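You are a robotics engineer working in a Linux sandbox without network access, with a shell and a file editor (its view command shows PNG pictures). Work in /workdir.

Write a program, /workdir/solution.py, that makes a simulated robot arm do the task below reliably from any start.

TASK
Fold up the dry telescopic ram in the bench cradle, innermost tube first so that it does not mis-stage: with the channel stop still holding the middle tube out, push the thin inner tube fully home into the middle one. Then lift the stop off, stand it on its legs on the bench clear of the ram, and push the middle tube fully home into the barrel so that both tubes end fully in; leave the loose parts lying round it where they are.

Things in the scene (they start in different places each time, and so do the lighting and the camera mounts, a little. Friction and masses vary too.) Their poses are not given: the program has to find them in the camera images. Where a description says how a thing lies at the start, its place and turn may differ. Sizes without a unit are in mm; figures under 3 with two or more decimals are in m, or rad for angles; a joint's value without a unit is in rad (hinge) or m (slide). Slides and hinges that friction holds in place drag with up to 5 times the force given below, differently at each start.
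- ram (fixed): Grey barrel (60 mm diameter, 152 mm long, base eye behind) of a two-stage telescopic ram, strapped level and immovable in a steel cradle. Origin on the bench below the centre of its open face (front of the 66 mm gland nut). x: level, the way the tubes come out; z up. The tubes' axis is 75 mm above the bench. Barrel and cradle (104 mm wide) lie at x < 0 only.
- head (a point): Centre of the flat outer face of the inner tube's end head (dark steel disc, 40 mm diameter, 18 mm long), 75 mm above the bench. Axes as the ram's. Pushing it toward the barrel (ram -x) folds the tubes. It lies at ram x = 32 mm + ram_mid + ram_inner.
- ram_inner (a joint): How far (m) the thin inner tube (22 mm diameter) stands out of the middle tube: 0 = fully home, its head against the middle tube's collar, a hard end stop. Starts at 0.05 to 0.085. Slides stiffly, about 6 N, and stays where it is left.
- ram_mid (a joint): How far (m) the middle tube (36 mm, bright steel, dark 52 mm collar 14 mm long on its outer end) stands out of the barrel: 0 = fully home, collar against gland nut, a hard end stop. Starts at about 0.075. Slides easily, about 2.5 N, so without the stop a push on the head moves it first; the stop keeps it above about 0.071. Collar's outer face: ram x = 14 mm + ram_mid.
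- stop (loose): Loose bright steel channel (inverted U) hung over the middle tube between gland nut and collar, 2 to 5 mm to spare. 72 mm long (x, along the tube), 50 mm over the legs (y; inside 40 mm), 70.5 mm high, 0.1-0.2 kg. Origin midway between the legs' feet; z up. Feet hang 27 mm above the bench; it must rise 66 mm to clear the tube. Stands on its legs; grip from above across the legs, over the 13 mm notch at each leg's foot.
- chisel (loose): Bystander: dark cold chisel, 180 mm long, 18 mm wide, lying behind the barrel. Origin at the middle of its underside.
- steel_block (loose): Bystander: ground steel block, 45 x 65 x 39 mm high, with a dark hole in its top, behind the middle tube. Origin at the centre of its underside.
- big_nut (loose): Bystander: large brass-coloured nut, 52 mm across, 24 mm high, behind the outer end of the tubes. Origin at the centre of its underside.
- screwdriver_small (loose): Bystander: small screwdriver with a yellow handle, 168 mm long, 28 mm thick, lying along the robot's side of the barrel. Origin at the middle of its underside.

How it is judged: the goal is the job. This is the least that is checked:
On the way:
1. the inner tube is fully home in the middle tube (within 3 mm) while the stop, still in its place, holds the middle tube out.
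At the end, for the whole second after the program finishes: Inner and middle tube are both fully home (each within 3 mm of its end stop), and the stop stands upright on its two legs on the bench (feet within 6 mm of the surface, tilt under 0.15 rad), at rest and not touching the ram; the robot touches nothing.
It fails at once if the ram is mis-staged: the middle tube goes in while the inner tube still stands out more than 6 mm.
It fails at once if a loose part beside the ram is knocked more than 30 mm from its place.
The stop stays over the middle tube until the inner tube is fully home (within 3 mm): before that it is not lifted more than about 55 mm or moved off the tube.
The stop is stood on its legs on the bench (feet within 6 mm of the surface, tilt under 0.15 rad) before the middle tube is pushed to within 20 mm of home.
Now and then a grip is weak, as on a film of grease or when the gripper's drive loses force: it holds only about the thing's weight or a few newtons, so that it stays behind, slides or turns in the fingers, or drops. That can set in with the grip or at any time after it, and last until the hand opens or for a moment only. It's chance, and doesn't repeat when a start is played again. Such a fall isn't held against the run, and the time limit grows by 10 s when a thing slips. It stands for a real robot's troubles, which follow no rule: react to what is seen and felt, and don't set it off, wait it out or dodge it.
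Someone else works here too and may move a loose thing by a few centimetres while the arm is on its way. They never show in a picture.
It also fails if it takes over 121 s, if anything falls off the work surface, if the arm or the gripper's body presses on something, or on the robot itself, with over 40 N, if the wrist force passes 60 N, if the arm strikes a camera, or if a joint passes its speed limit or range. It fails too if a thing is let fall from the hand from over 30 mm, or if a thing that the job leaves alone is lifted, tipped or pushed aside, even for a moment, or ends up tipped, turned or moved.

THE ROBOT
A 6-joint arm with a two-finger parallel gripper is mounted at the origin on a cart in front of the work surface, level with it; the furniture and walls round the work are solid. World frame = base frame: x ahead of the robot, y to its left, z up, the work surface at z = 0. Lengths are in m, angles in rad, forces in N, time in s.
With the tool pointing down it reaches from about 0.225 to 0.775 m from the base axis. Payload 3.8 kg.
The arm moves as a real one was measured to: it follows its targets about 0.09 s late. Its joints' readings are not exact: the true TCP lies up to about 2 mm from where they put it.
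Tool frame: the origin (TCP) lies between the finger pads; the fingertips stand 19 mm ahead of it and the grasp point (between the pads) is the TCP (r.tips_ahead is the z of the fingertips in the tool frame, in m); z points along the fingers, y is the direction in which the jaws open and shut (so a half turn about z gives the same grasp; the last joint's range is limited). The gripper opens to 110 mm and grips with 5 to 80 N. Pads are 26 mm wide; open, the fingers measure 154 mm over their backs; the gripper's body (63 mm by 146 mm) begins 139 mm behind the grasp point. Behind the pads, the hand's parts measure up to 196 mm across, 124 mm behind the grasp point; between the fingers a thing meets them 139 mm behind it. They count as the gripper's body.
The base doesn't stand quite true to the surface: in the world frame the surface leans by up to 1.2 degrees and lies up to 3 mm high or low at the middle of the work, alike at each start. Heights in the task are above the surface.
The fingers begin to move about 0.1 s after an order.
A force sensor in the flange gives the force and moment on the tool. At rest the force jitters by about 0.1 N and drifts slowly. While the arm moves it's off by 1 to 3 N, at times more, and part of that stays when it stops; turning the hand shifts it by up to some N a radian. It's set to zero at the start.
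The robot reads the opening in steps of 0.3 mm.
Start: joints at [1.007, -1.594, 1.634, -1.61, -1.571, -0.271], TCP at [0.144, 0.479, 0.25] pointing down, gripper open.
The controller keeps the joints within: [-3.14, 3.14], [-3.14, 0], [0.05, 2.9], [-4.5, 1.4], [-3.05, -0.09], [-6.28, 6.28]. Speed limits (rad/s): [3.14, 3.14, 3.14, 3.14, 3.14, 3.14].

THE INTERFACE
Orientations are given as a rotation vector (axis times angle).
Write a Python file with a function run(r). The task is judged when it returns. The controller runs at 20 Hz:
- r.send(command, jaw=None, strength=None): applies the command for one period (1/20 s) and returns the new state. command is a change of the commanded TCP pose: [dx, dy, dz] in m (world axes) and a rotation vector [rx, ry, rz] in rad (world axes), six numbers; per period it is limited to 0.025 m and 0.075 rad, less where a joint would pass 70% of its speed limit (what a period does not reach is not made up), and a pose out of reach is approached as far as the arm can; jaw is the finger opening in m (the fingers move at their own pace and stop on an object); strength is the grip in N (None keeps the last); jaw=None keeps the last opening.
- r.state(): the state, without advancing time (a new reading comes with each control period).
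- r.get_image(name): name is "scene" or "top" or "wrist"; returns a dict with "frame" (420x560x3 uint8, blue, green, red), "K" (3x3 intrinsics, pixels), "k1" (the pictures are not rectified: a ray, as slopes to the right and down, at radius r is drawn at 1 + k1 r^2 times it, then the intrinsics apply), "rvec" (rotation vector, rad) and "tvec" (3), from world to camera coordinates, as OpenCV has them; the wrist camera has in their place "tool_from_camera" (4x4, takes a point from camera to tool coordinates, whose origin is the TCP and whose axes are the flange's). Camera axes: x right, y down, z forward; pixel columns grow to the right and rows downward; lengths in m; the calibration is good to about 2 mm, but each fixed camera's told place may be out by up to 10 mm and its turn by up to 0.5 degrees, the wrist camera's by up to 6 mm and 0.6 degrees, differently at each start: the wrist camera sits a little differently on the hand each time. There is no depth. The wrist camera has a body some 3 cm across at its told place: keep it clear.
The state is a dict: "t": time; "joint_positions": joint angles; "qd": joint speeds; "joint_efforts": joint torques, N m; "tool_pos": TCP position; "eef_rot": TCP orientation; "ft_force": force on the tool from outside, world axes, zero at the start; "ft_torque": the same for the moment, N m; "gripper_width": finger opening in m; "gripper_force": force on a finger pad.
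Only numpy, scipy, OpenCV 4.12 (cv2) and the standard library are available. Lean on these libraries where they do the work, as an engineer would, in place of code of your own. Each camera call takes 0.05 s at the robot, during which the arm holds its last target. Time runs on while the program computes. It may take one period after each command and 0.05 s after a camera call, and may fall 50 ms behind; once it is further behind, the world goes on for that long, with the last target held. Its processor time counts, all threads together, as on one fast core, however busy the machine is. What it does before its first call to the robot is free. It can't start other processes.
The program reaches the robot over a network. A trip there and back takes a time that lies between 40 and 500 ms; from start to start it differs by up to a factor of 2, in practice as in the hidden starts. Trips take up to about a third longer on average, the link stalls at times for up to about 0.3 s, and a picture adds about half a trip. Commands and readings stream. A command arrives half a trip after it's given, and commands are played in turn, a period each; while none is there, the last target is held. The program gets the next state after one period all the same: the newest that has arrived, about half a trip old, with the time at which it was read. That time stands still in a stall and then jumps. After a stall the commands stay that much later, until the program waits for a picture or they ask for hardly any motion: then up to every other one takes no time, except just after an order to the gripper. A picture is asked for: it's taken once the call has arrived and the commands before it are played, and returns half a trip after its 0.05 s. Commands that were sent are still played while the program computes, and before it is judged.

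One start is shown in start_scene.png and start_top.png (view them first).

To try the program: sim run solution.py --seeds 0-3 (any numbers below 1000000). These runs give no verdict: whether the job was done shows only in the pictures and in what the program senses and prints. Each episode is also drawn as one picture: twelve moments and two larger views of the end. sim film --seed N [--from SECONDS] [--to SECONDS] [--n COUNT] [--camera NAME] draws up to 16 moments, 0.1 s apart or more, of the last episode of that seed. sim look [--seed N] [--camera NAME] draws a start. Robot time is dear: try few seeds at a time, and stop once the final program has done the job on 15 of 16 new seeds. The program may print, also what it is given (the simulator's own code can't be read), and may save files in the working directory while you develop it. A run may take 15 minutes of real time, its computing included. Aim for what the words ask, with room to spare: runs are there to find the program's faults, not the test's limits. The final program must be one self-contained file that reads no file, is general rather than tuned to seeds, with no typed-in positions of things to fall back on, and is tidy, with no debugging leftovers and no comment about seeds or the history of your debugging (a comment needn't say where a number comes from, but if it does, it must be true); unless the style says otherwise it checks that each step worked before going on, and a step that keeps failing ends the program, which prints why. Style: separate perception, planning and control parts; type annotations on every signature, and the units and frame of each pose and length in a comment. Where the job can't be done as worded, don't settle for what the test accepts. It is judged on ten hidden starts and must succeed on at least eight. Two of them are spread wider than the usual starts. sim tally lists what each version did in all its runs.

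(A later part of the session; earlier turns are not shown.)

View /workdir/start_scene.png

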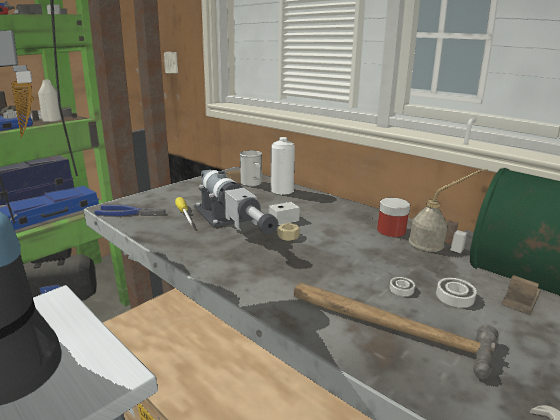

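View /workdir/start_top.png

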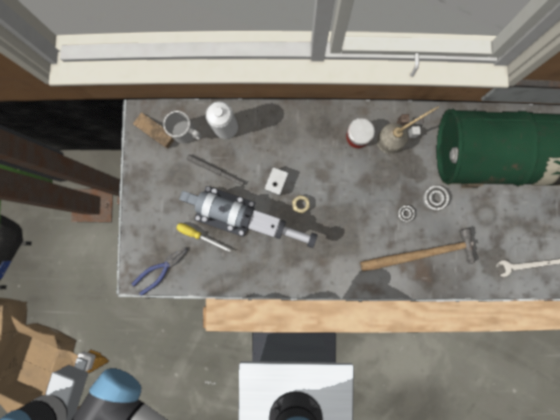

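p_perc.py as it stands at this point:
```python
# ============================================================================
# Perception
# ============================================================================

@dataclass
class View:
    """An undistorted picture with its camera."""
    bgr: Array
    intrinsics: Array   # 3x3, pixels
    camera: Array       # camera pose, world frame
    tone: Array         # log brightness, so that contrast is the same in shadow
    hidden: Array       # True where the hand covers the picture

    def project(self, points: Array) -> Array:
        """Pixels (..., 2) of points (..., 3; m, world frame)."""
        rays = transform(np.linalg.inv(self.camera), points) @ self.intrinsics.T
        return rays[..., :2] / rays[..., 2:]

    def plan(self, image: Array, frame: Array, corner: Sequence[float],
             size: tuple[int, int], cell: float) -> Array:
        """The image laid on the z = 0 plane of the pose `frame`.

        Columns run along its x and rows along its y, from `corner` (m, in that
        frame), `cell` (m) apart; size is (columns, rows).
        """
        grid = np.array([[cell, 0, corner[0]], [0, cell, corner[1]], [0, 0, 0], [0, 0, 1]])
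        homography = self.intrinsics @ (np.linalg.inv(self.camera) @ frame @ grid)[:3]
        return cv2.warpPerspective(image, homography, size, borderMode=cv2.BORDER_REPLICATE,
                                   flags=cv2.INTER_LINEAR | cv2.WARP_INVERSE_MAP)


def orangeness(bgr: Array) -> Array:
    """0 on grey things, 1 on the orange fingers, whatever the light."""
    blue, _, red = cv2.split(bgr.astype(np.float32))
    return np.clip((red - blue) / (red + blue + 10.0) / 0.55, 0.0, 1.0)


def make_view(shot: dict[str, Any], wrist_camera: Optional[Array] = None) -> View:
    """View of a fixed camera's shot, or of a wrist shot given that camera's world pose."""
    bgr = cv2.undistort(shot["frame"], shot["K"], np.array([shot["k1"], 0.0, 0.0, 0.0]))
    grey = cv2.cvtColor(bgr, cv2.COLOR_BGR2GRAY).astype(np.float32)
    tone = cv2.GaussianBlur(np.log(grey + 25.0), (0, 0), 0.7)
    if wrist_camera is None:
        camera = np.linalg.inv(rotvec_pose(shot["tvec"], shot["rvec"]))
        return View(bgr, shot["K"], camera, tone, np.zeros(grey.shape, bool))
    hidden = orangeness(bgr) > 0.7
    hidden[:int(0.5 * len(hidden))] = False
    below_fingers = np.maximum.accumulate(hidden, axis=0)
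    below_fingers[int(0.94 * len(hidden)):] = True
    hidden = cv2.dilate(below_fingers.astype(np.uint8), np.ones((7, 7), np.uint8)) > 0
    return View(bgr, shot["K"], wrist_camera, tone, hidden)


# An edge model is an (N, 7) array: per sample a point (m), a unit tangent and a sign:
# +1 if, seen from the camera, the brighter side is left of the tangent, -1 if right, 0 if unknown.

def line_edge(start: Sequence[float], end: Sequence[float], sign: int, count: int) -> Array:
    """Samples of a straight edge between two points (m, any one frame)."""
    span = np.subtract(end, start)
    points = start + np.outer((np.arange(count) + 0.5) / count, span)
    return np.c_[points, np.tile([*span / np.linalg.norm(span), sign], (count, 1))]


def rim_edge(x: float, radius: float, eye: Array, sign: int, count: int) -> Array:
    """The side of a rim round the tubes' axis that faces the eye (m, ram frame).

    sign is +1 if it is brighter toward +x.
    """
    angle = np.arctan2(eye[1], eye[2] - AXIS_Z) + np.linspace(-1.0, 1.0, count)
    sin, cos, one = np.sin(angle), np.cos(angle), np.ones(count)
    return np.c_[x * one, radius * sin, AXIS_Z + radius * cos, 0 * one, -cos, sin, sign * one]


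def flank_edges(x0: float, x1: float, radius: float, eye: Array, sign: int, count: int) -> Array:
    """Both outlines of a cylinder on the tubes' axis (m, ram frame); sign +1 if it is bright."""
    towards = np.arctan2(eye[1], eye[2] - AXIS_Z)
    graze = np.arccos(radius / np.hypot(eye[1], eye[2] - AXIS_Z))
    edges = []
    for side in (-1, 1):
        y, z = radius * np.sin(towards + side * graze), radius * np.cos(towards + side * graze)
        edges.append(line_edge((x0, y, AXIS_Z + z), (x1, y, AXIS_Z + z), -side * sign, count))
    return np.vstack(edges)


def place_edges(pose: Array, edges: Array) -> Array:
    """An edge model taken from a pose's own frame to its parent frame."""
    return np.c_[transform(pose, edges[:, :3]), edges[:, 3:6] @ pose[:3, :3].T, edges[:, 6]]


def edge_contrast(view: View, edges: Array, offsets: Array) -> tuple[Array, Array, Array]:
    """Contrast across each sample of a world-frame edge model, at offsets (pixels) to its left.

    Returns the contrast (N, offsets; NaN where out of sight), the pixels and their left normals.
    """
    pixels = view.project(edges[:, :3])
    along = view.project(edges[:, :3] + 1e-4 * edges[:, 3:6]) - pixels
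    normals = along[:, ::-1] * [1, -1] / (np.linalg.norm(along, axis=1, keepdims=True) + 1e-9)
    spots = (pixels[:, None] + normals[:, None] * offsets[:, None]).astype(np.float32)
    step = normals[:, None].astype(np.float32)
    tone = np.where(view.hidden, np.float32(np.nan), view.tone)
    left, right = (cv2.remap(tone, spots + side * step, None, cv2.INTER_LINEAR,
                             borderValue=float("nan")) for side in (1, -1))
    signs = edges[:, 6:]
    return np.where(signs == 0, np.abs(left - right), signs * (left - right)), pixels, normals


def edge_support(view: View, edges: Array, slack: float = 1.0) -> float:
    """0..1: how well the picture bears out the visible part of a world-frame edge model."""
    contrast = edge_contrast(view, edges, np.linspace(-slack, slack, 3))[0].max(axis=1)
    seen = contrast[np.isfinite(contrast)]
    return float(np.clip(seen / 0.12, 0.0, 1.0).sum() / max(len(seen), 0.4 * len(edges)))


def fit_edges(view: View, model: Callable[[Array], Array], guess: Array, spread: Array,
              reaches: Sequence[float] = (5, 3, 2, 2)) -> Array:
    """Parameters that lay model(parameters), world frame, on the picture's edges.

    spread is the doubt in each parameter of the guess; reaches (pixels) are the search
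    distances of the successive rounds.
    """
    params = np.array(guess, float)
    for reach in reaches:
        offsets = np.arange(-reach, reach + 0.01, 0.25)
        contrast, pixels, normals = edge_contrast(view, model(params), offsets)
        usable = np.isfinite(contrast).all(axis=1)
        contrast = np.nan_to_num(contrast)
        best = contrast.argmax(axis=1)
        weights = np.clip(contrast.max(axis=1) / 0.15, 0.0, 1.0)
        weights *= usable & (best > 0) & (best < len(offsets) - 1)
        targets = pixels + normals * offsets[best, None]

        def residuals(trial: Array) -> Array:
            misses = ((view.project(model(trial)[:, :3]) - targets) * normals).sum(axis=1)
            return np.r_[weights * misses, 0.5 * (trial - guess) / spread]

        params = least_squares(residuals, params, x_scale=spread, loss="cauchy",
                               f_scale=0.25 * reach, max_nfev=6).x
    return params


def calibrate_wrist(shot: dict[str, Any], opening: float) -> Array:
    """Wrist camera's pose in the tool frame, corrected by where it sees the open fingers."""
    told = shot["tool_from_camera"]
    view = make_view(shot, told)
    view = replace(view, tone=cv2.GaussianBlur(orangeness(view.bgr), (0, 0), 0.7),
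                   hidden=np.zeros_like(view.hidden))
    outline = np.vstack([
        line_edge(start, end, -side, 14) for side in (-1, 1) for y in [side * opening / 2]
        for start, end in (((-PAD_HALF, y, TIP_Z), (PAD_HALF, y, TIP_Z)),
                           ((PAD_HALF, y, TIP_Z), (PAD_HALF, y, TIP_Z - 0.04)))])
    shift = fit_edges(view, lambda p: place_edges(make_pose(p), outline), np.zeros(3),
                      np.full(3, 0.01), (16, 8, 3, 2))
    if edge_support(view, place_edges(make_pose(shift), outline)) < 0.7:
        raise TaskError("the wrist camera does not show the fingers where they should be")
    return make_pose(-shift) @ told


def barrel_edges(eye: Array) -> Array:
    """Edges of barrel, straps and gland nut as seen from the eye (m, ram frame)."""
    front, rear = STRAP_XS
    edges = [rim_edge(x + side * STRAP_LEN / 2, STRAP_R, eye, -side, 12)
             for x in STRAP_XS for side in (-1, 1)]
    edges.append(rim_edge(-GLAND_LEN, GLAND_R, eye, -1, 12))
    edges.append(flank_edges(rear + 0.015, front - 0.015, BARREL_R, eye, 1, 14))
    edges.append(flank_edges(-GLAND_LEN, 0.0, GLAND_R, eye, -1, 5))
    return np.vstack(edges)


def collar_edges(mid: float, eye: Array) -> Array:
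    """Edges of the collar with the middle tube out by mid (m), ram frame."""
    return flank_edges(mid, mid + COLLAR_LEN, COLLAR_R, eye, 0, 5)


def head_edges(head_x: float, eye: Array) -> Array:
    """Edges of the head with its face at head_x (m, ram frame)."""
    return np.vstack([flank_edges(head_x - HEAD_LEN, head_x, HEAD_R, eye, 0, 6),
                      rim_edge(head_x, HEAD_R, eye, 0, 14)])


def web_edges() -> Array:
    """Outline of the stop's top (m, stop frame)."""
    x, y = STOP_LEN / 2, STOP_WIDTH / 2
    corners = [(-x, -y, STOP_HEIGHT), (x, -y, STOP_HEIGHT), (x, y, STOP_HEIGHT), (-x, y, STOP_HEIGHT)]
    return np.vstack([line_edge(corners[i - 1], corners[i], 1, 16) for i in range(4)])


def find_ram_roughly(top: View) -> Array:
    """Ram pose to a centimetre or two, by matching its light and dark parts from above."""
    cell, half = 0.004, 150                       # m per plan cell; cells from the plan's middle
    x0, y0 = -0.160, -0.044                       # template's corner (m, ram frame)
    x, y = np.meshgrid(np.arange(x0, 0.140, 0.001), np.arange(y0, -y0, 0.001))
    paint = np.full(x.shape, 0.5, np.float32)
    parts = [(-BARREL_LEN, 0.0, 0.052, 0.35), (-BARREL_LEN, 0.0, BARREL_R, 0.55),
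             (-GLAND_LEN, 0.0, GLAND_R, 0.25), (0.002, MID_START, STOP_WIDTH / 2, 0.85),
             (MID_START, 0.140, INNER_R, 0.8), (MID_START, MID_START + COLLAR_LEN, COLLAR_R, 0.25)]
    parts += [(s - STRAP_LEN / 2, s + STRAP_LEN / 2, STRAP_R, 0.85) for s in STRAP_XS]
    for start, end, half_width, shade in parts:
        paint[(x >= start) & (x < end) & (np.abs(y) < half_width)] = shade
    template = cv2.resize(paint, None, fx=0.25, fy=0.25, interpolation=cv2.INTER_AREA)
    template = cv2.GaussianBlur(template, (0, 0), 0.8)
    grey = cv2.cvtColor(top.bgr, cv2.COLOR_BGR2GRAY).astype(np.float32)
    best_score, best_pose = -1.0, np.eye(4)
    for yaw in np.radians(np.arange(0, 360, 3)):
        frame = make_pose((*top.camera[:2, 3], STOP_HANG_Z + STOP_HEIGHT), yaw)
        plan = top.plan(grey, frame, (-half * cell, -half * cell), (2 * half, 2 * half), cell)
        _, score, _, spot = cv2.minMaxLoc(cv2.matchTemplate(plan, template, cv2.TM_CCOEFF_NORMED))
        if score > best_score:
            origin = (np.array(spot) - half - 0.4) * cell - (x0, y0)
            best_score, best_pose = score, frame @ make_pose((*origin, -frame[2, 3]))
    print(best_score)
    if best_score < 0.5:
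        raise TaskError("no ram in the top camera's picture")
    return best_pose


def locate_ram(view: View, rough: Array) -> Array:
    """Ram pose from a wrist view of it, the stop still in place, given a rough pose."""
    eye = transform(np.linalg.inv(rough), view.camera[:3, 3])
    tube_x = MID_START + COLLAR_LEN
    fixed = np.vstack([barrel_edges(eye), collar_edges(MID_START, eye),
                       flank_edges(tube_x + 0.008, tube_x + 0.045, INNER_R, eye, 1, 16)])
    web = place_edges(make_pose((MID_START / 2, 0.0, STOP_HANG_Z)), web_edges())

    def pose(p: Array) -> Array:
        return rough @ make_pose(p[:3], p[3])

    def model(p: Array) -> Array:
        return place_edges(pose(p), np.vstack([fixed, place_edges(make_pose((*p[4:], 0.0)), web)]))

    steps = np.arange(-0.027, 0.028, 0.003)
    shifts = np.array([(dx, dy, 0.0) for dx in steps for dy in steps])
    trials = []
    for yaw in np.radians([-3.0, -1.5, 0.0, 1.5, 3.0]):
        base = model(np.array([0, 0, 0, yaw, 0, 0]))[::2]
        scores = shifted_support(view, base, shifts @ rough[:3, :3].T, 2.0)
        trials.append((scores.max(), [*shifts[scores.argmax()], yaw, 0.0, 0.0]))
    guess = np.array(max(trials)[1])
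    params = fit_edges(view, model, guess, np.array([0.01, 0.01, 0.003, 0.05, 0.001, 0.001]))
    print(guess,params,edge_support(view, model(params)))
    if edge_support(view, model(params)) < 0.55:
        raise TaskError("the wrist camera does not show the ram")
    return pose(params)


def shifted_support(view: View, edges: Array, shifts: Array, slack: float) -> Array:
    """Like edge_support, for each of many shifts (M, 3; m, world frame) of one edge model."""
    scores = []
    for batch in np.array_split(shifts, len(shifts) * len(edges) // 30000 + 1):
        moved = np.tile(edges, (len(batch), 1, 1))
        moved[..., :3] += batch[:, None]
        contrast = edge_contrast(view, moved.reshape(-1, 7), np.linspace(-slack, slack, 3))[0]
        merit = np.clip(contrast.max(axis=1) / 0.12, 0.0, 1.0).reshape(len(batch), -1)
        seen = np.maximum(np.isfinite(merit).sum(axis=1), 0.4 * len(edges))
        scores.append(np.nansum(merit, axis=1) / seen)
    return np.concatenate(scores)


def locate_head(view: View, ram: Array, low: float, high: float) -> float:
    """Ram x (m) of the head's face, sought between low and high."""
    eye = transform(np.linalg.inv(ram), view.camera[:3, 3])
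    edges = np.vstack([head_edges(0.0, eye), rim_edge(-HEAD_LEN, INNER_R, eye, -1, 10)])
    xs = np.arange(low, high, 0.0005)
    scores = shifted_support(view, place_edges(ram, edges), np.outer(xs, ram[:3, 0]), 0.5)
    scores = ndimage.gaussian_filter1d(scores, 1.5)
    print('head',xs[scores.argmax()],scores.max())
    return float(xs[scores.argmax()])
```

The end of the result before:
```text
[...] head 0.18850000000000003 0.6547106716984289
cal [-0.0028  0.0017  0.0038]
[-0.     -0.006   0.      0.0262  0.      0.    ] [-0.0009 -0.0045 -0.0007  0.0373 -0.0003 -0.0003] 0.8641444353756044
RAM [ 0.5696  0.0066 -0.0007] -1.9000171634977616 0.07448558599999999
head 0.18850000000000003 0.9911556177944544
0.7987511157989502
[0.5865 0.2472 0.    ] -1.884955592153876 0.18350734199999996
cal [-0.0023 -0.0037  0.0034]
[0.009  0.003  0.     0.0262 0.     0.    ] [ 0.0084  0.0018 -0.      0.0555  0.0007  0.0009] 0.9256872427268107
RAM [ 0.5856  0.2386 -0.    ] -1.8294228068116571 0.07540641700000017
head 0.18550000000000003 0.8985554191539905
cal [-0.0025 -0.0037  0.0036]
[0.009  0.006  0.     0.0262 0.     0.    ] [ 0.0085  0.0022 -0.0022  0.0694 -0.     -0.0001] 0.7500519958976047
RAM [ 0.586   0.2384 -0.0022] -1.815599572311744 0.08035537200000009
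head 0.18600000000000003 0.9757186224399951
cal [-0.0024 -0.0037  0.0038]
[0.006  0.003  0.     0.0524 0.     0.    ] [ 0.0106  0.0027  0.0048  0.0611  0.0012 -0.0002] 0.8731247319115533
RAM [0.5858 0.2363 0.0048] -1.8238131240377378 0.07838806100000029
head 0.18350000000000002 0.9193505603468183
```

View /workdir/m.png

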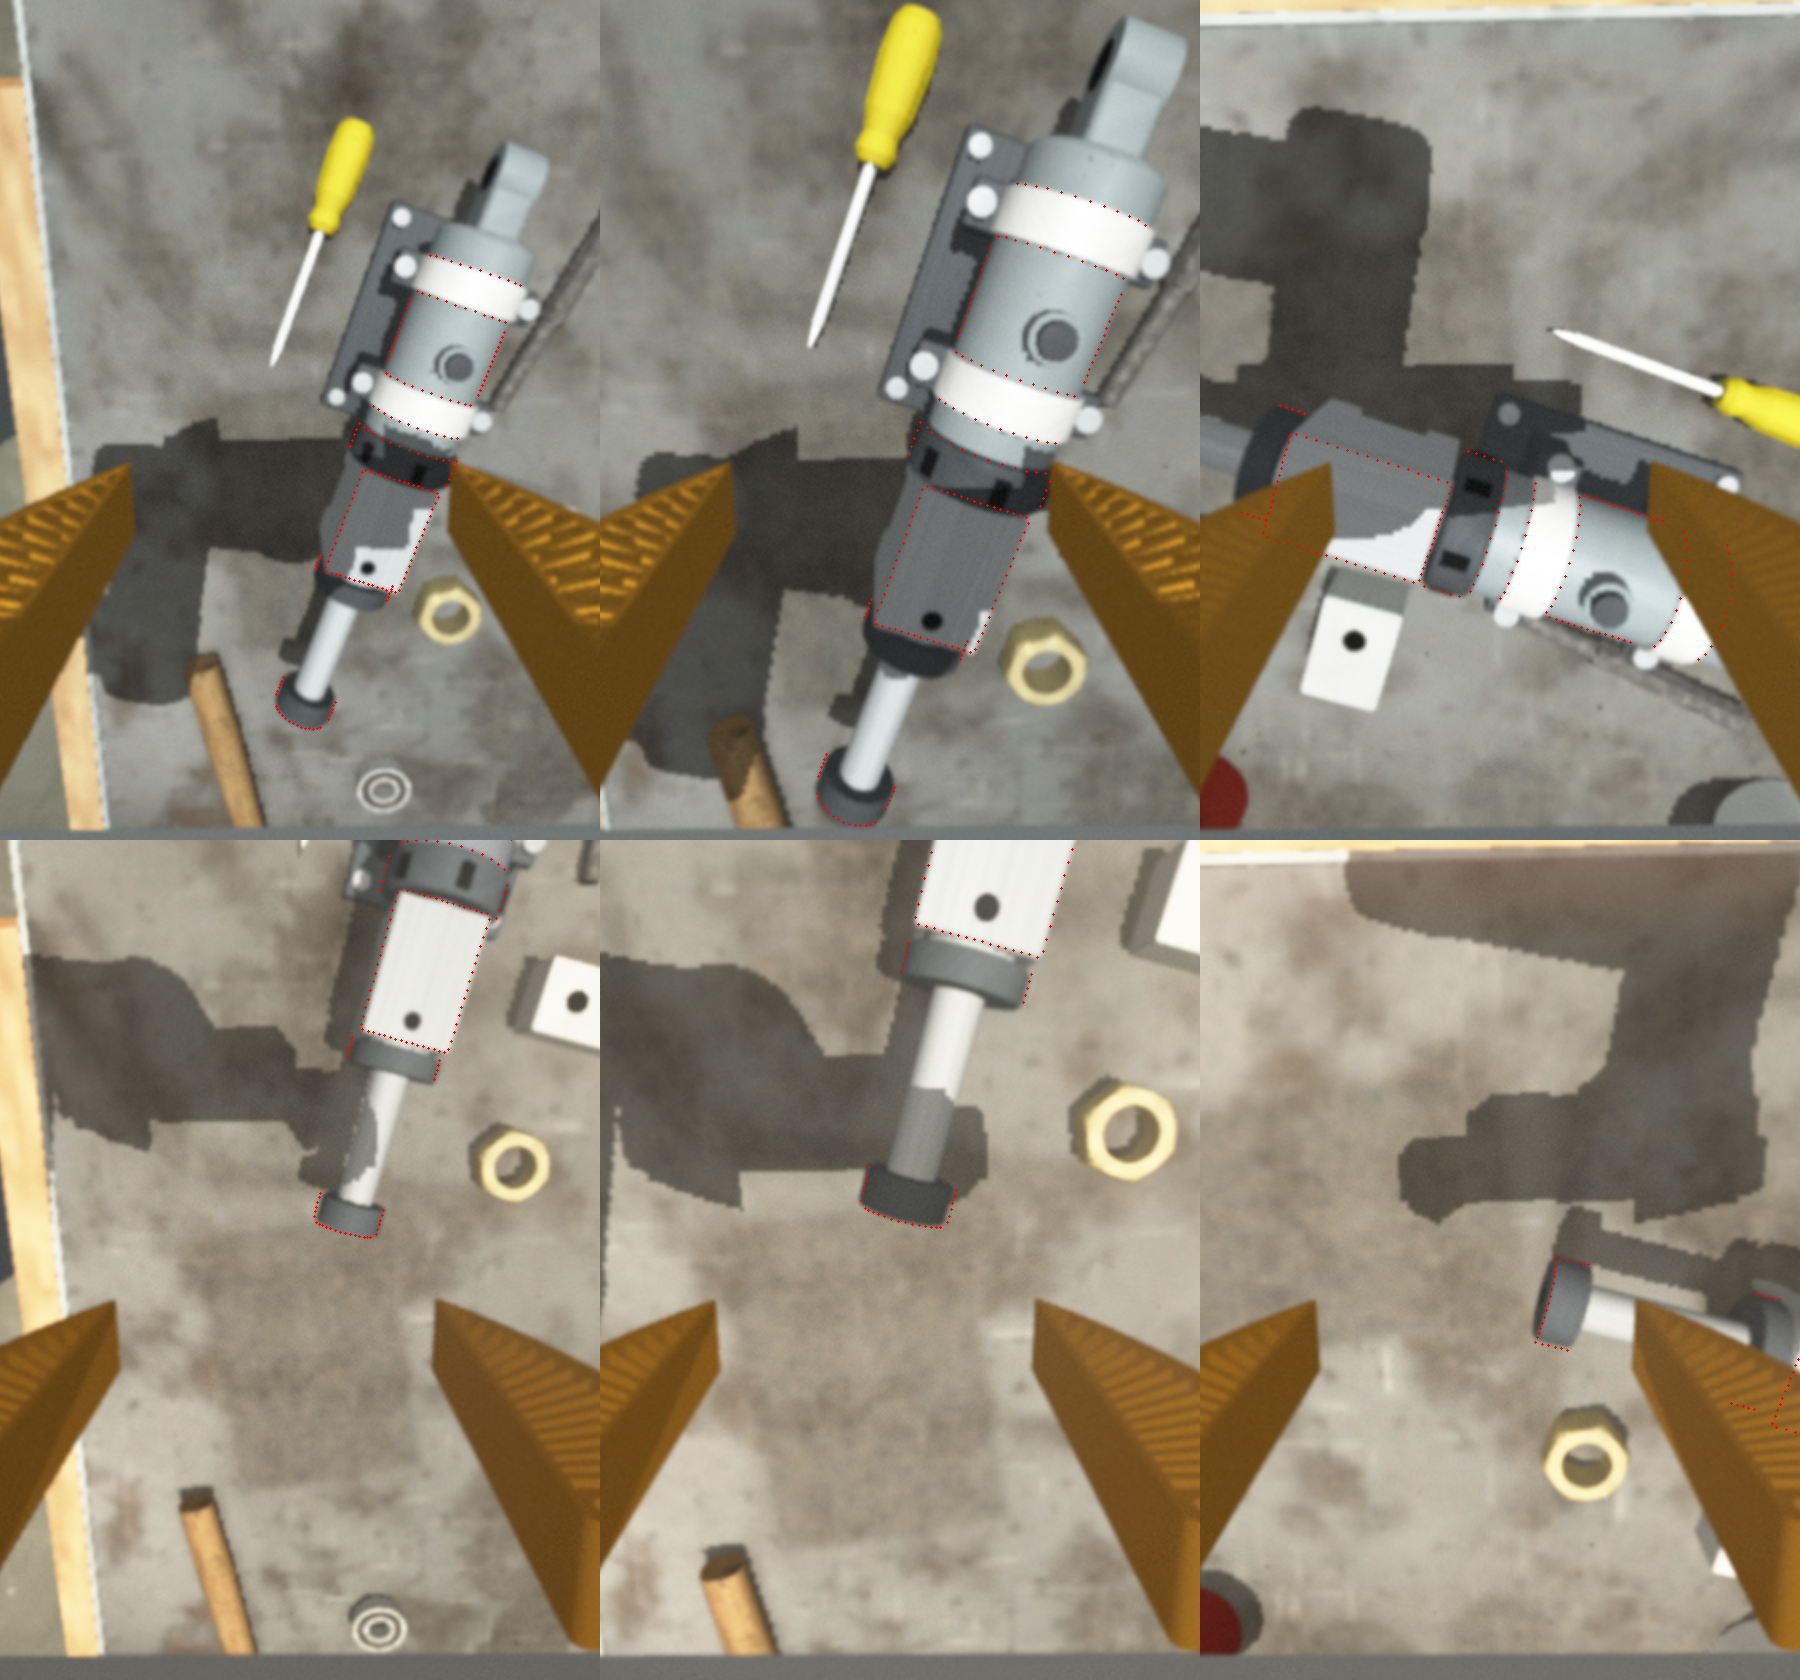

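```bash
cd /workdir; sed -i 's/np.radians(\[-3.0, -1.5, 0.0, 1.5, 3.0\])/np.radians(np.arange(-7.5, 7.6, 1.5))/' p_perc.py
cat > rec.py <<'E'

_run = run
def run(r):
    import pickle, time, traceback, os
    np.set_printoptions(precision=4,suppress=True)
    class Rec:
        def __init__(s): s.log=[]; s.shots=[]; s.tips_ahead=r.tips_ahead; s.p=np.array(r.state()['tool_pos'])
        def state(s): return r.state()
        def send(s,c,jaw=None,strength=None):
            st=r.send(c,jaw=jaw,strength=strength); s.p=s.p+np.array(c[:3]); s.log.append((s.p,jaw,st)); return st
        def get_image(s,n):
            im=r.get_image(n); s.shots.append(dict(im,name=n,state=r.state())); return im
    q=Rec()
    try: _run(q)
    except Exception: print(traceback.format_exc())
    finally:
        name=f'd/r_{int(time.time()*1000)}.pk'; print(name)
        pickle.dump((q.log,q.shots),open(name,'wb'))
E
cat > probe2.py <<'E'
DOWN=np.diag([1.,-1,-1,1])
def run(r):
    s=r.state(); C=[rotvec_pose(s['tool_pos'],s['eef_rot'])]
    def go(T,v=.25,jaw=None,guard=None,lin=False):
        d=T[:3,3]-C[0][:3,3]; w=Rotation.from_matrix(T[:3,:3]@C[0][:3,:3].T).as_rotvec()
        n=int(max(np.linalg.norm(d)/v,np.linalg.norm(w)/.8,.2)*20*(1 if lin else 1.5))
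        u=np.linspace(0,1,n+1)
        if not lin: u=u*u*(3-2*u)
        for k in np.diff(u):
            s=r.send(np.r_[d*k,w*k],jaw=jaw)
            p=C[0][:3,3]+d*k; C[0]=rotvec_pose((0,0,0),w*k)@C[0]; C[0][:3,3]=p
            if guard and guard(s): return True
    def wait(n=14,**k):
        for i in range(n): s=r.send(np.zeros(6),**k)
        return s
    def look():
        wait(); im=r.get_image('wrist'); s=r.state(); m=calibrate_wrist(im,s['gripper_width']);print('cal',m[:3,3]-im['tool_from_camera'][:3,3])
        return make_view(im,rotvec_pose(s['tool_pos'],s['eef_rot'])@m)
    ram=find_ram_roughly(make_view(r.get_image('top')))
    at=lambda x,y,z: ram@make_pose((x,y,z))@DOWN
    go(at(.09,0,.22)); v=look(); ram=locate_ram(v,ram); print(ram[:3,3],yaw_of(ram)); h=locate_head(v,ram,.15,.2)
    ax=ram[:3,0]
    go(at(h+.028,0,.14),jaw=0); go(at(h+.028,0,.075),.1); f0=wait()['ft_force']
    F=lambda s:(s['ft_force']-f0)@ax
    go(at(.104+.013+.007,0,.075),.02,guard=lambda s:F(s)>38,lin=True)
    d=F(r.state()); print('drag',d)
    print(go(at(.104+.013-.008,0,.075),.0015,guard=lambda s:F(s)>min(d+15,42),lin=True))
    s=wait(); x=transform(np.linalg.inv(ram),s['tool_pos']); print('end',x,F(s),s['t'])
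    go(at(x[0]+.01,0,.075),.05); go(at(x[0]+.01,0,.16)); go(at(.11,0,.18),jaw=.11); v=look(); locate_head(v,ram,.09,.12)
    gx=x[0]-.013-.032-.036
    go(at(gx,0,.14),jaw=.08); go(at(gx,0,.072),.1); f0=wait()['ft_force']
    s=wait(25,jaw=0,strength=30); print('grip',s['gripper_width'],s['gripper_force'],ram[:3,:3].T@(s['ft_force']-f0),s['t'])
    r.get_image('wrist')
    go(at(gx,0,.152),.05); s=wait(); print('lift',s['gripper_width'],ram[:3,:3].T@(s['ft_force']-f0)); r.get_image('wrist');r.get_image('scene')
    go(at(gx+.04,-.11,.152),.1); go(at(gx+.04,-.11,.06),.1); f0=wait()['ft_force']
    go(at(gx+.04,-.11,.03),.004,guard=lambda s:(s['ft_force']-f0)[2]>4,lin=True)
    s=wait(); print('place',s['tool_pos'],s['ft_force']-f0)
    wait(15,jaw=.08); go(at(gx+.04,-.11,.18),jaw=.08); wait(10,jaw=.11); look()
    go(at(.14,0,.15),jaw=0); go(at(.135,0,.075),.1); f0=wait()['ft_force']
    go(at(x[0]-.072+.005,0,.075),.02,guard=lambda s:F(s)>30,lin=True)
    d=F(r.state()); print('drag',d)
    print(go(at(x[0]-.072-.008,0,.075),.0015,guard=lambda s:F(s)>min(d+15,42),lin=True))
    s=wait(); x=transform(np.linalg.inv(ram),s['tool_pos']); print('end',x,F(s),s['t'])
    go(at(x[0]+.01,0,.075),.05); go(at(x[0]+.01,0,.16)); go(at(.09,0,.18),jaw=.11); v=look(); locate_head(v,ram,.02,.05); r.get_image('top');r.get_image('scene')
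E
cat p_head.py p_perc.py probe2.py rec.py > dev.py; sim run dev.py --seeds 2-3
```

```text
seed 2: ran (62.79 s, 0.41 s of it while the program computed)
  peaks (forces smoothed over 0.04 s; joint_speed as a share of its limit): {'wrist_N': 32.87, 'joint_speed': 0.23}
  printed:
    0.7952312231063843
    cal [-0.0039  0.0014  0.0025]
    [ 0.006  -0.006   0.      0.0262  0.      0.    ] [ 0.0031 -0.0055 -0.0057  0.0377  0.001  -0.0001] 0.9838864767992939
    [ 0.598   0.0754 -0.0057] -1.8472971985848892
    head 0.18500000000000003 0.9047036186552541
    drag 13.070545099060652
    True
    end [0.1162 0.0007 0.0757] 31.967235553691022 21.5667
    cal [-0.0041  0.0013  0.0022]
    head 0.0915 0.7964232477986661
    grip 0.048688 29.99325782060623 [ 0.0017 -0.4451 -0.135 ] 27.475
    lift 0.048688 [ 0.1905 -0.1138 -2.5448]
    place [0.4727 0.0329 0.0387] [-7.1818  0.621  29.8961]
    cal [-0.0042  0.0011  0.0025]
    drag 11.965902364389859
    True
    end [0.0442 0.0006 0.0755] 30.706412460280227 57.7833
    cal [-0.0043  0.0013  0.0024]
    head 0.032500000000000015 0.9486080392161504
    d/r_1799213568428.pk
seed 3: ran (65.05 s, 0.41 s of it while the program computed)
  peaks (forces smoothed over 0.04 s; joint_speed as a share of its limit): {'wrist_N': 33.28, 'joint_speed': 0.22}
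  printed:
    0.8406921625137329
    cal [-0.0001  0.0006  0.0043]
    [-0.009  -0.003   0.      0.0262  0.      0.    ] [-0.009  -0.0033 -0.003   0.0116  0.0008 -0.0003] 0.836549392966337
    [ 0.6256  0.1278 -0.003 ] -1.506866713782442
    head 0.17250000000000001 0.9706947355977291
    drag 12.417841680770737
    True
    end [0.1161 0.0004 0.0759] 33.19730173558238 21.9167
    cal [-0.      0.0006  0.0046]
    head 0.10500000000000001 0.6454618578608505
    grip 0.048688 29.99783992767334 [0.2054 0.0456 0.3721] 28.1
    lift 0.048688 [-0.2473  0.0181 -1.8724]
    place [0.5219 0.0456 0.0405] [-7.6496  0.8602 34.1634]
    cal [0.0001 0.0006 0.0048]
    drag 4.435179387474556
    True
    end [0.0444 0.0002 0.0753] 24.237312951161236 59.1583
    cal [-0.      0.0007  0.0048]
    head 0.032500000000000015 0.9467503467909388
    d/r_1799213566625.pk
seed 2 drawn, picture: /workdir/pics/film_5_2.png
seed 3 drawn, picture: /workdir/pics/film_5_3.png
2 run
```

View /workdir/pics/film_5_2.png

```bash
cd /workdir; python3 -c "import matplotlib" ; cat > pl.py <<'E'
import pickle,sys,numpy as np,cv2
def plot(series,W=1800,H=260):
    im=np.full((H,W,3),255,np.uint8)
    t0=min(s[0].min() for s in series);t1=max(s[0].max() for s in series)
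    a=min(s[1].min() for s in series);b=max(s[1].max() for s in series)+1e-9
    for t in range(int(t0)+1,int(t1)+1):
        x=int((t-t0)/(t1-t0)*W);cv2.line(im,(x,0),(x,H),(230,230,230),1)
        if t%2==0:cv2.putText(im,str(t),(x,H-3),0,.35,(0,0,0))
    for (t,y),c in zip(series,[(0,0,255),(0,150,0),(255,0,0)]):
        cv2.polylines(im,[np.c_[(t-t0)/(t1-t0)*W,(H-15)-(y-a)/(b-a)*(H-25)].astype(np.int32)],False,c,1,cv2.LINE_AA)
    cv2.putText(im,f'{b:.3f}',(0,12),0,.5,(0,0,0));cv2.putText(im,f'{a:.3f}',(0,H-15),0,.5,(0,0,0));return im
I=[]
for f in sys.argv[1:]:
    L,S=pickle.load(open(f,'rb'));t=np.array([l[2]['t'] for l in L]);g=lambda k:np.array([l[2][k] for l in L])
    I+=[plot([(t,g('ft_force')[:,i]) for i in range(3)],H=400),plot([(t,g('tool_pos')[:,2]),(t,g('gripper_width'))],H=150)]
cv2.imwrite('m.png',np.vstack(I))
E
python3 pl.py d/r_1799213568428.pk d/r_1799213566625.pk
python3 -c "
import pickle,numpy as np,cv2
np.set_printoptions(precision=2,suppress=True,linewidth=200)
I=[]
for f in ['d/r_1799213568428.pk','d/r_1799213566625.pk']:
  L,S=pickle.load(open(f,'rb'))
  I.append(np.hstack([s['frame'] for s in S if s['name']=='wrist'][:3]));I.append(np.hstack([s['frame'] for s in S if s['name']=='wrist'][3:6]))
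  for p,j,s in L:
    if (20<s['t']<21.6 or 8.5<s['t']<9) and f[-6]=='4': print('%.2f'%s['t'],p*1e3,s['tool_pos']*1e3,s['ft_force'],s['ft_torque'])
cv2.imwrite('m0.png',np.vstack(I))
"
```

View /workdir/m.png

View /workdir/m0.png

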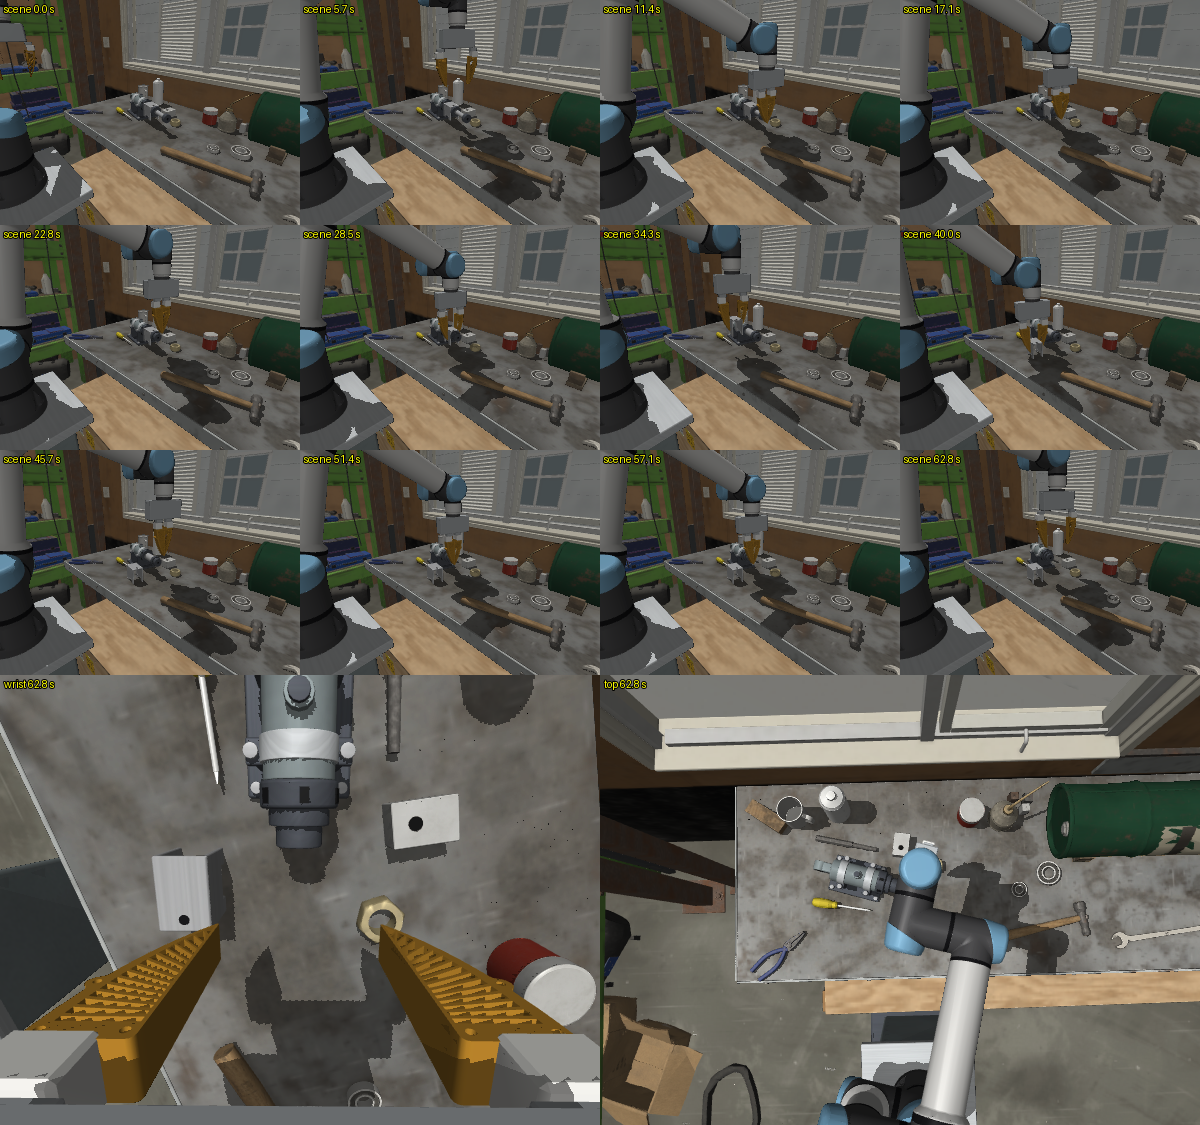

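```text
8.53 [ 539.83 -129.48   69.3 ] [ 539.89 -129.48   69.36] [-0.21  0.03  0.5 ] [ 0.01  0.01 -0.  ]
8.58 [ 540.11 -128.51   69.3 ] [ 539.87 -129.49   69.36] [-0.   -0.01  0.29] [-0.02  0.01 -0.01]
8.63 [ 540.38 -127.54   69.3 ] [ 539.86 -129.49   69.36] [-0.1 -0.2  0.4] [-0.  0. -0.]
8.67 [ 540.66 -126.56   69.3 ] [ 539.86 -129.46   69.32] [ 0.01 -0.21  0.38] [ 0.01 -0.01 -0.  ]
8.72 [ 540.94 -125.59   69.3 ] [ 539.85 -129.46   69.32] [ 0.04 -0.14  0.34] [0.01 0.01 0.  ]
8.77 [ 541.21 -124.62   69.3 ] [ 539.87 -129.48   69.35] [-0.11 -0.17  0.26] [0.   0.01 0.  ]
8.83 [ 541.49 -123.64   69.3 ] [ 539.86 -129.45   69.32] [ 0.03 -0.23  0.5 ] [-0.01 -0.01  0.01]
8.88 [ 541.76 -122.67   69.3 ] [ 539.85 -129.47   69.3 ] [-0.   -0.25  0.32] [0.   0.01 0.01]
8.93 [ 542.04 -121.7    69.3 ] [ 539.87 -129.45   69.32] [ 0.17 -0.1   0.37] [-0.    0.02  0.01]
8.98 [ 542.32 -120.72   69.3 ] [ 539.94 -129.2    69.31] [-0.12 -0.55  0.43] [-0.05  0.04 -0.  ]
20.04 [567.04 -33.62  69.3 ] [566.75 -36.82  69.89] [ -6.1 -19.2   6.4] [-5.68  1.81  0.07]
20.09 [567.06 -33.54  69.3 ] [566.8  -36.84  69.9 ] [ -6.41 -19.63   6.52] [-5.81  1.87  0.09]
20.14 [567.08 -33.47  69.3 ] [566.8  -36.85  69.93] [ -6.39 -19.94   6.55] [-5.94  1.95  0.08]
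20.19 [567.1 -33.4  69.3] [566.79 -36.88  69.89] [ -6.66 -20.33   6.46] [-6.04  1.98  0.09]
20.23 [567.12 -33.33  69.3 ] [566.77 -36.81  69.87] [ -6.71 -20.3    6.44] [-6.09  2.01  0.09]
20.27 [567.14 -33.26  69.3 ] [566.8  -36.79  69.91] [ -6.96 -20.89   6.59] [-6.2   2.06  0.08]
20.32 [567.16 -33.18  69.3 ] [566.81 -36.84  69.9 ] [ -7.15 -21.28   6.72] [-6.33  2.11  0.08]
20.39 [567.18 -33.11  69.3 ] [566.83 -36.78  69.95] [ -7.66 -22.07   6.74] [-6.6   2.23  0.11]
20.44 [567.2  -33.04  69.3 ] [566.81 -36.78  69.89] [ -7.86 -22.7    6.99] [-6.75  2.31  0.1 ]
20.47 [567.22 -32.97  69.3 ] [566.8  -36.74  69.9 ] [ -7.96 -22.8    6.71] [-6.81  2.35  0.11]
20.52 [567.24 -32.89  69.3 ] [566.83 -36.73  69.94] [ -8.18 -23.53   7.02] [-6.93  2.41  0.11]
20.57 [567.26 -32.82  69.3 ] [566.82 -36.74  69.9 ] [ -8.31 -23.92   6.79] [-7.07  2.47  0.1 ]
20.62 [567.28 -32.75  69.3 ] [566.82 -36.69  69.91] [ -8.68 -24.36   6.98] [-7.22  2.55  0.1 ]
20.68 [567.3  -32.68  69.3 ] [566.83 -36.71  69.91] [ -8.78 -24.62   7.02] [-7.35  2.61  0.11]
20.73 [567.32 -32.61  69.3 ] [566.84 -36.68  69.91] [ -8.79 -24.98   7.07] [-7.44  2.66  0.12]
20.75 [567.34 -32.53  69.3 ] [566.84 -36.69  69.91] [ -9.07 -25.16   7.15] [-7.49  2.7   0.12]
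20.80 [567.36 -32.46  69.3 ] [566.83 -36.67  69.9 ] [ -9.18 -25.75   7.42] [-7.62  2.73  0.11]
20.85 [567.38 -32.39  69.3 ] [566.88 -36.63  69.96] [ -9.38 -26.08   7.34] [-7.74  2.8   0.1 ]
20.93 [567.4  -32.32  69.3 ] [566.86 -36.61  69.92] [ -9.82 -26.89   7.54] [-8.04  2.94  0.13]
20.98 [567.4  -32.32  69.3 ] [566.84 -36.59  69.91] [-10.07 -27.45   7.62] [-8.2   3.01  0.12]
21.05 [567.4  -32.32  69.3 ] [566.85 -36.57  69.9 ] [-10.37 -27.96   7.79] [-8.39  3.11  0.13]
21.10 [567.4  -32.32  69.3 ] [566.9  -36.56  69.95] [-10.36 -28.23   7.76] [-8.48  3.16  0.12]
21.15 [567.4  -32.32  69.3 ] [566.88 -36.56  69.94] [-10.71 -28.77   7.65] [-8.57  3.2   0.13]
21.18 [567.4  -32.32  69.3 ] [566.9  -36.54  69.95] [-10.88 -28.83   7.93] [-8.63  3.24  0.13]
21.23 [567.4  -32.32  69.3 ] [566.85 -36.54  69.9 ] [-11.06 -29.17   7.87] [-8.77  3.29  0.13]
21.28 [567.4  -32.32  69.3 ] [566.92 -36.57  69.96] [-11.24 -29.65   7.85] [-8.86  3.34  0.14]
21.35 [567.4  -32.32  69.3 ] [566.93 -36.53  69.97] [-11.26 -29.87   8.01] [-8.94  3.38  0.14]
21.40 [567.4  -32.32  69.3 ] [566.89 -36.48  69.92] [-11.31 -30.08   7.99] [-8.99  3.41  0.14]
21.45 [567.4  -32.32  69.3 ] [566.89 -36.53  69.95] [-11.5  -30.25   8.05] [-9.    3.41  0.14]
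21.50 [567.4  -32.32  69.3 ] [566.88 -36.49  69.9 ] [-11.3  -29.98   8.06] [-9.    3.42  0.12]
21.55 [567.4  -32.32  69.3 ] [566.91 -36.45  69.95] [-11.3  -30.09   8.02] [-9.    3.42  0.16]
21.57 [567.4  -32.32  69.3 ] [566.92 -36.53  69.98] [-11.31 -30.05   7.99] [-9.    3.42  0.14]
21.57 [567.4  -32.32  69.3 ] [566.92 -36.53  69.98] [-11.31 -30.05   7.99] [-9.    3.42  0.14]
21.59 [567.24 -32.9   69.3 ] [566.93 -36.49  69.98] [-11.41 -30.19   8.11] [-9.    3.42  0.13]
Traceback (most recent call last):
  File "<string>", line 1, in <module>
    import matplotlib
ModuleNotFoundError: No module named 'matplotlib'
```

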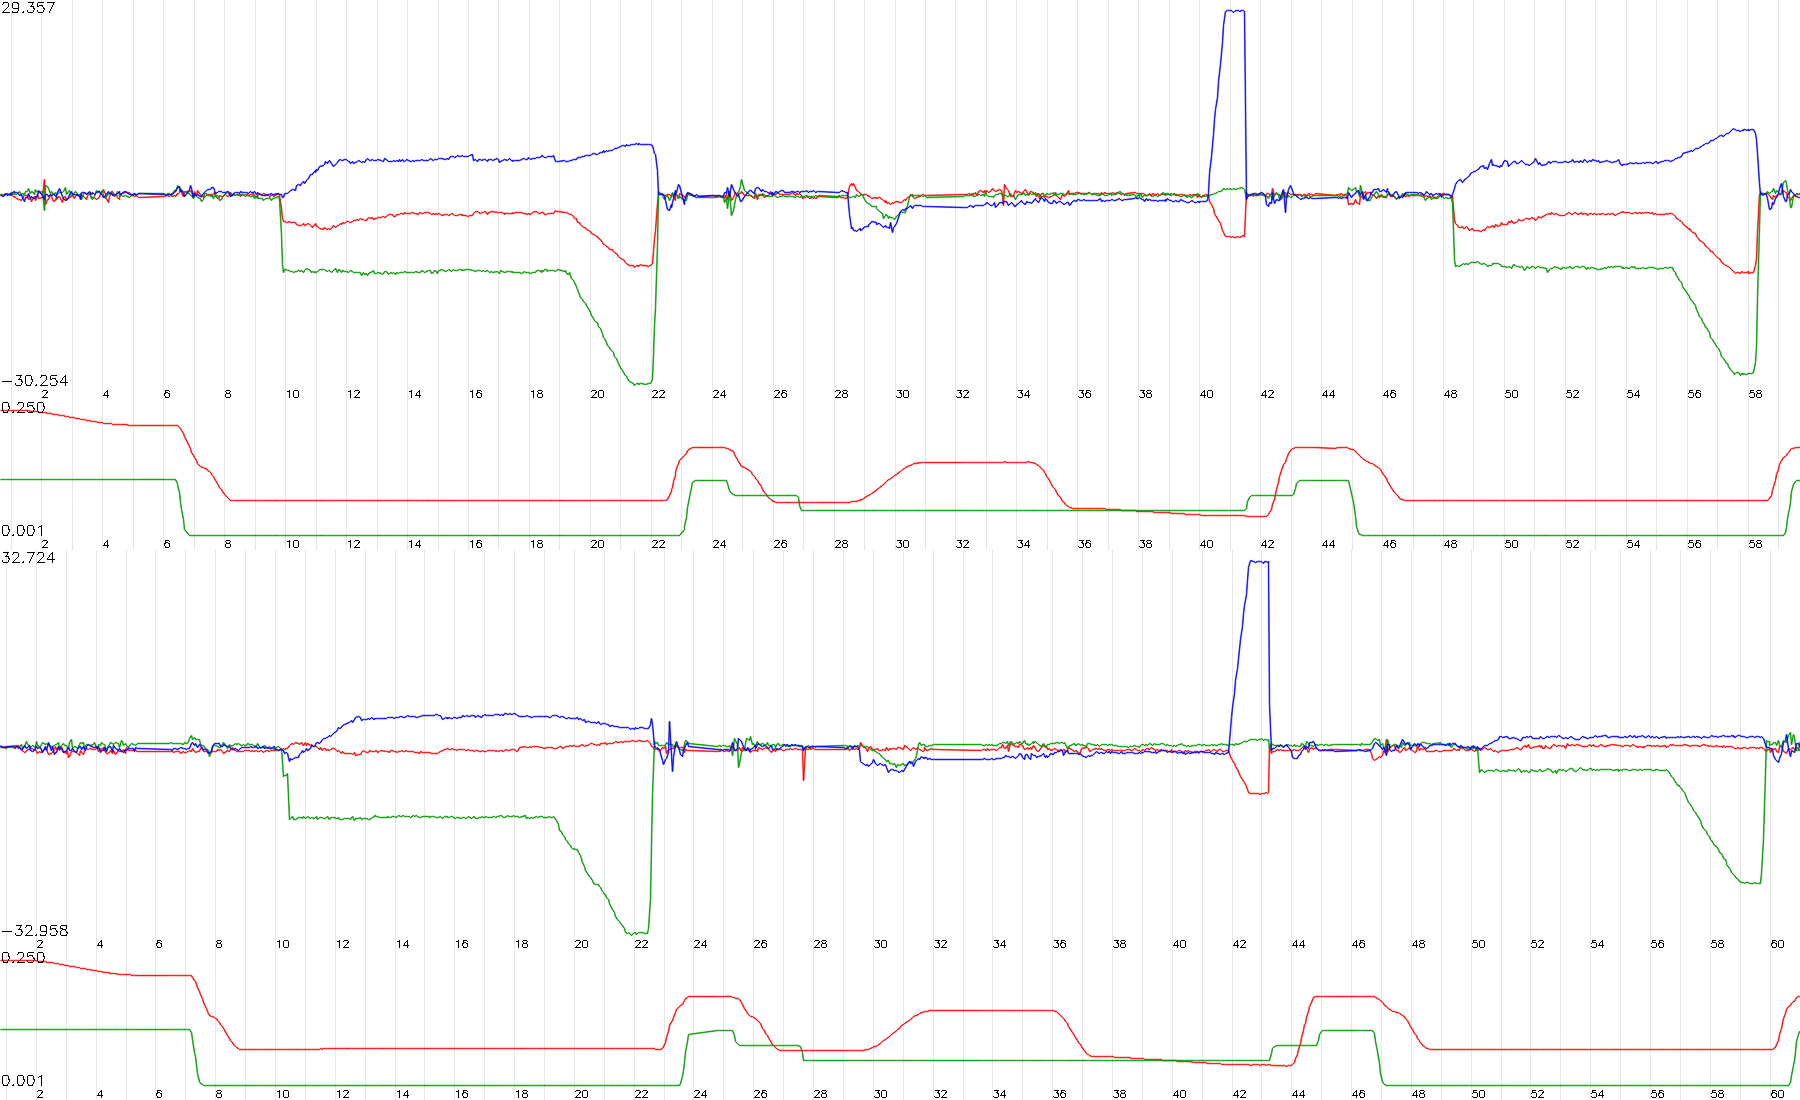

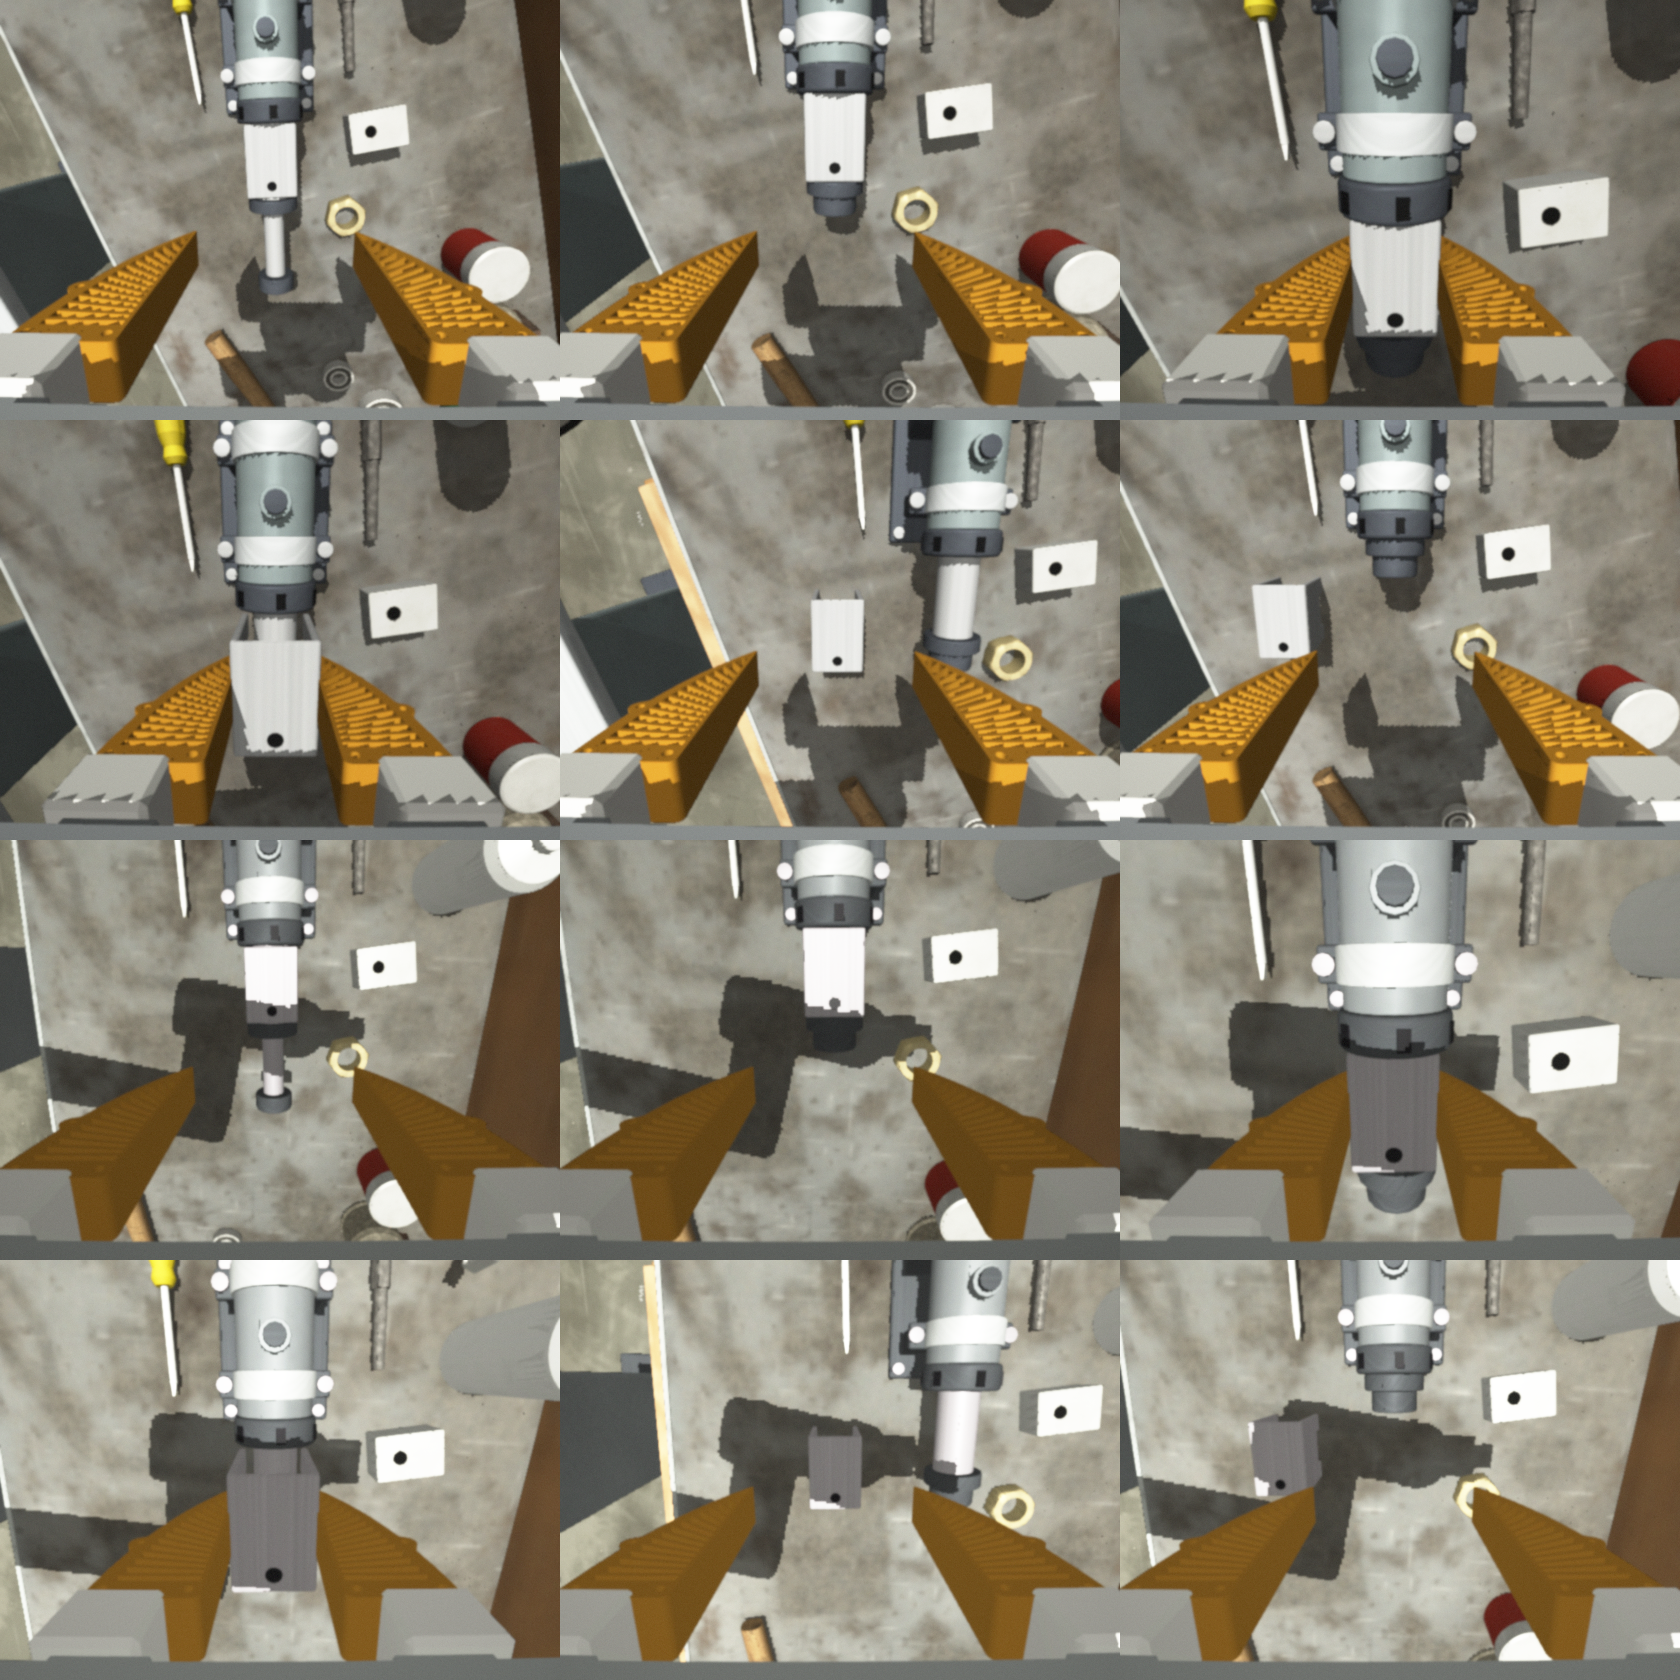

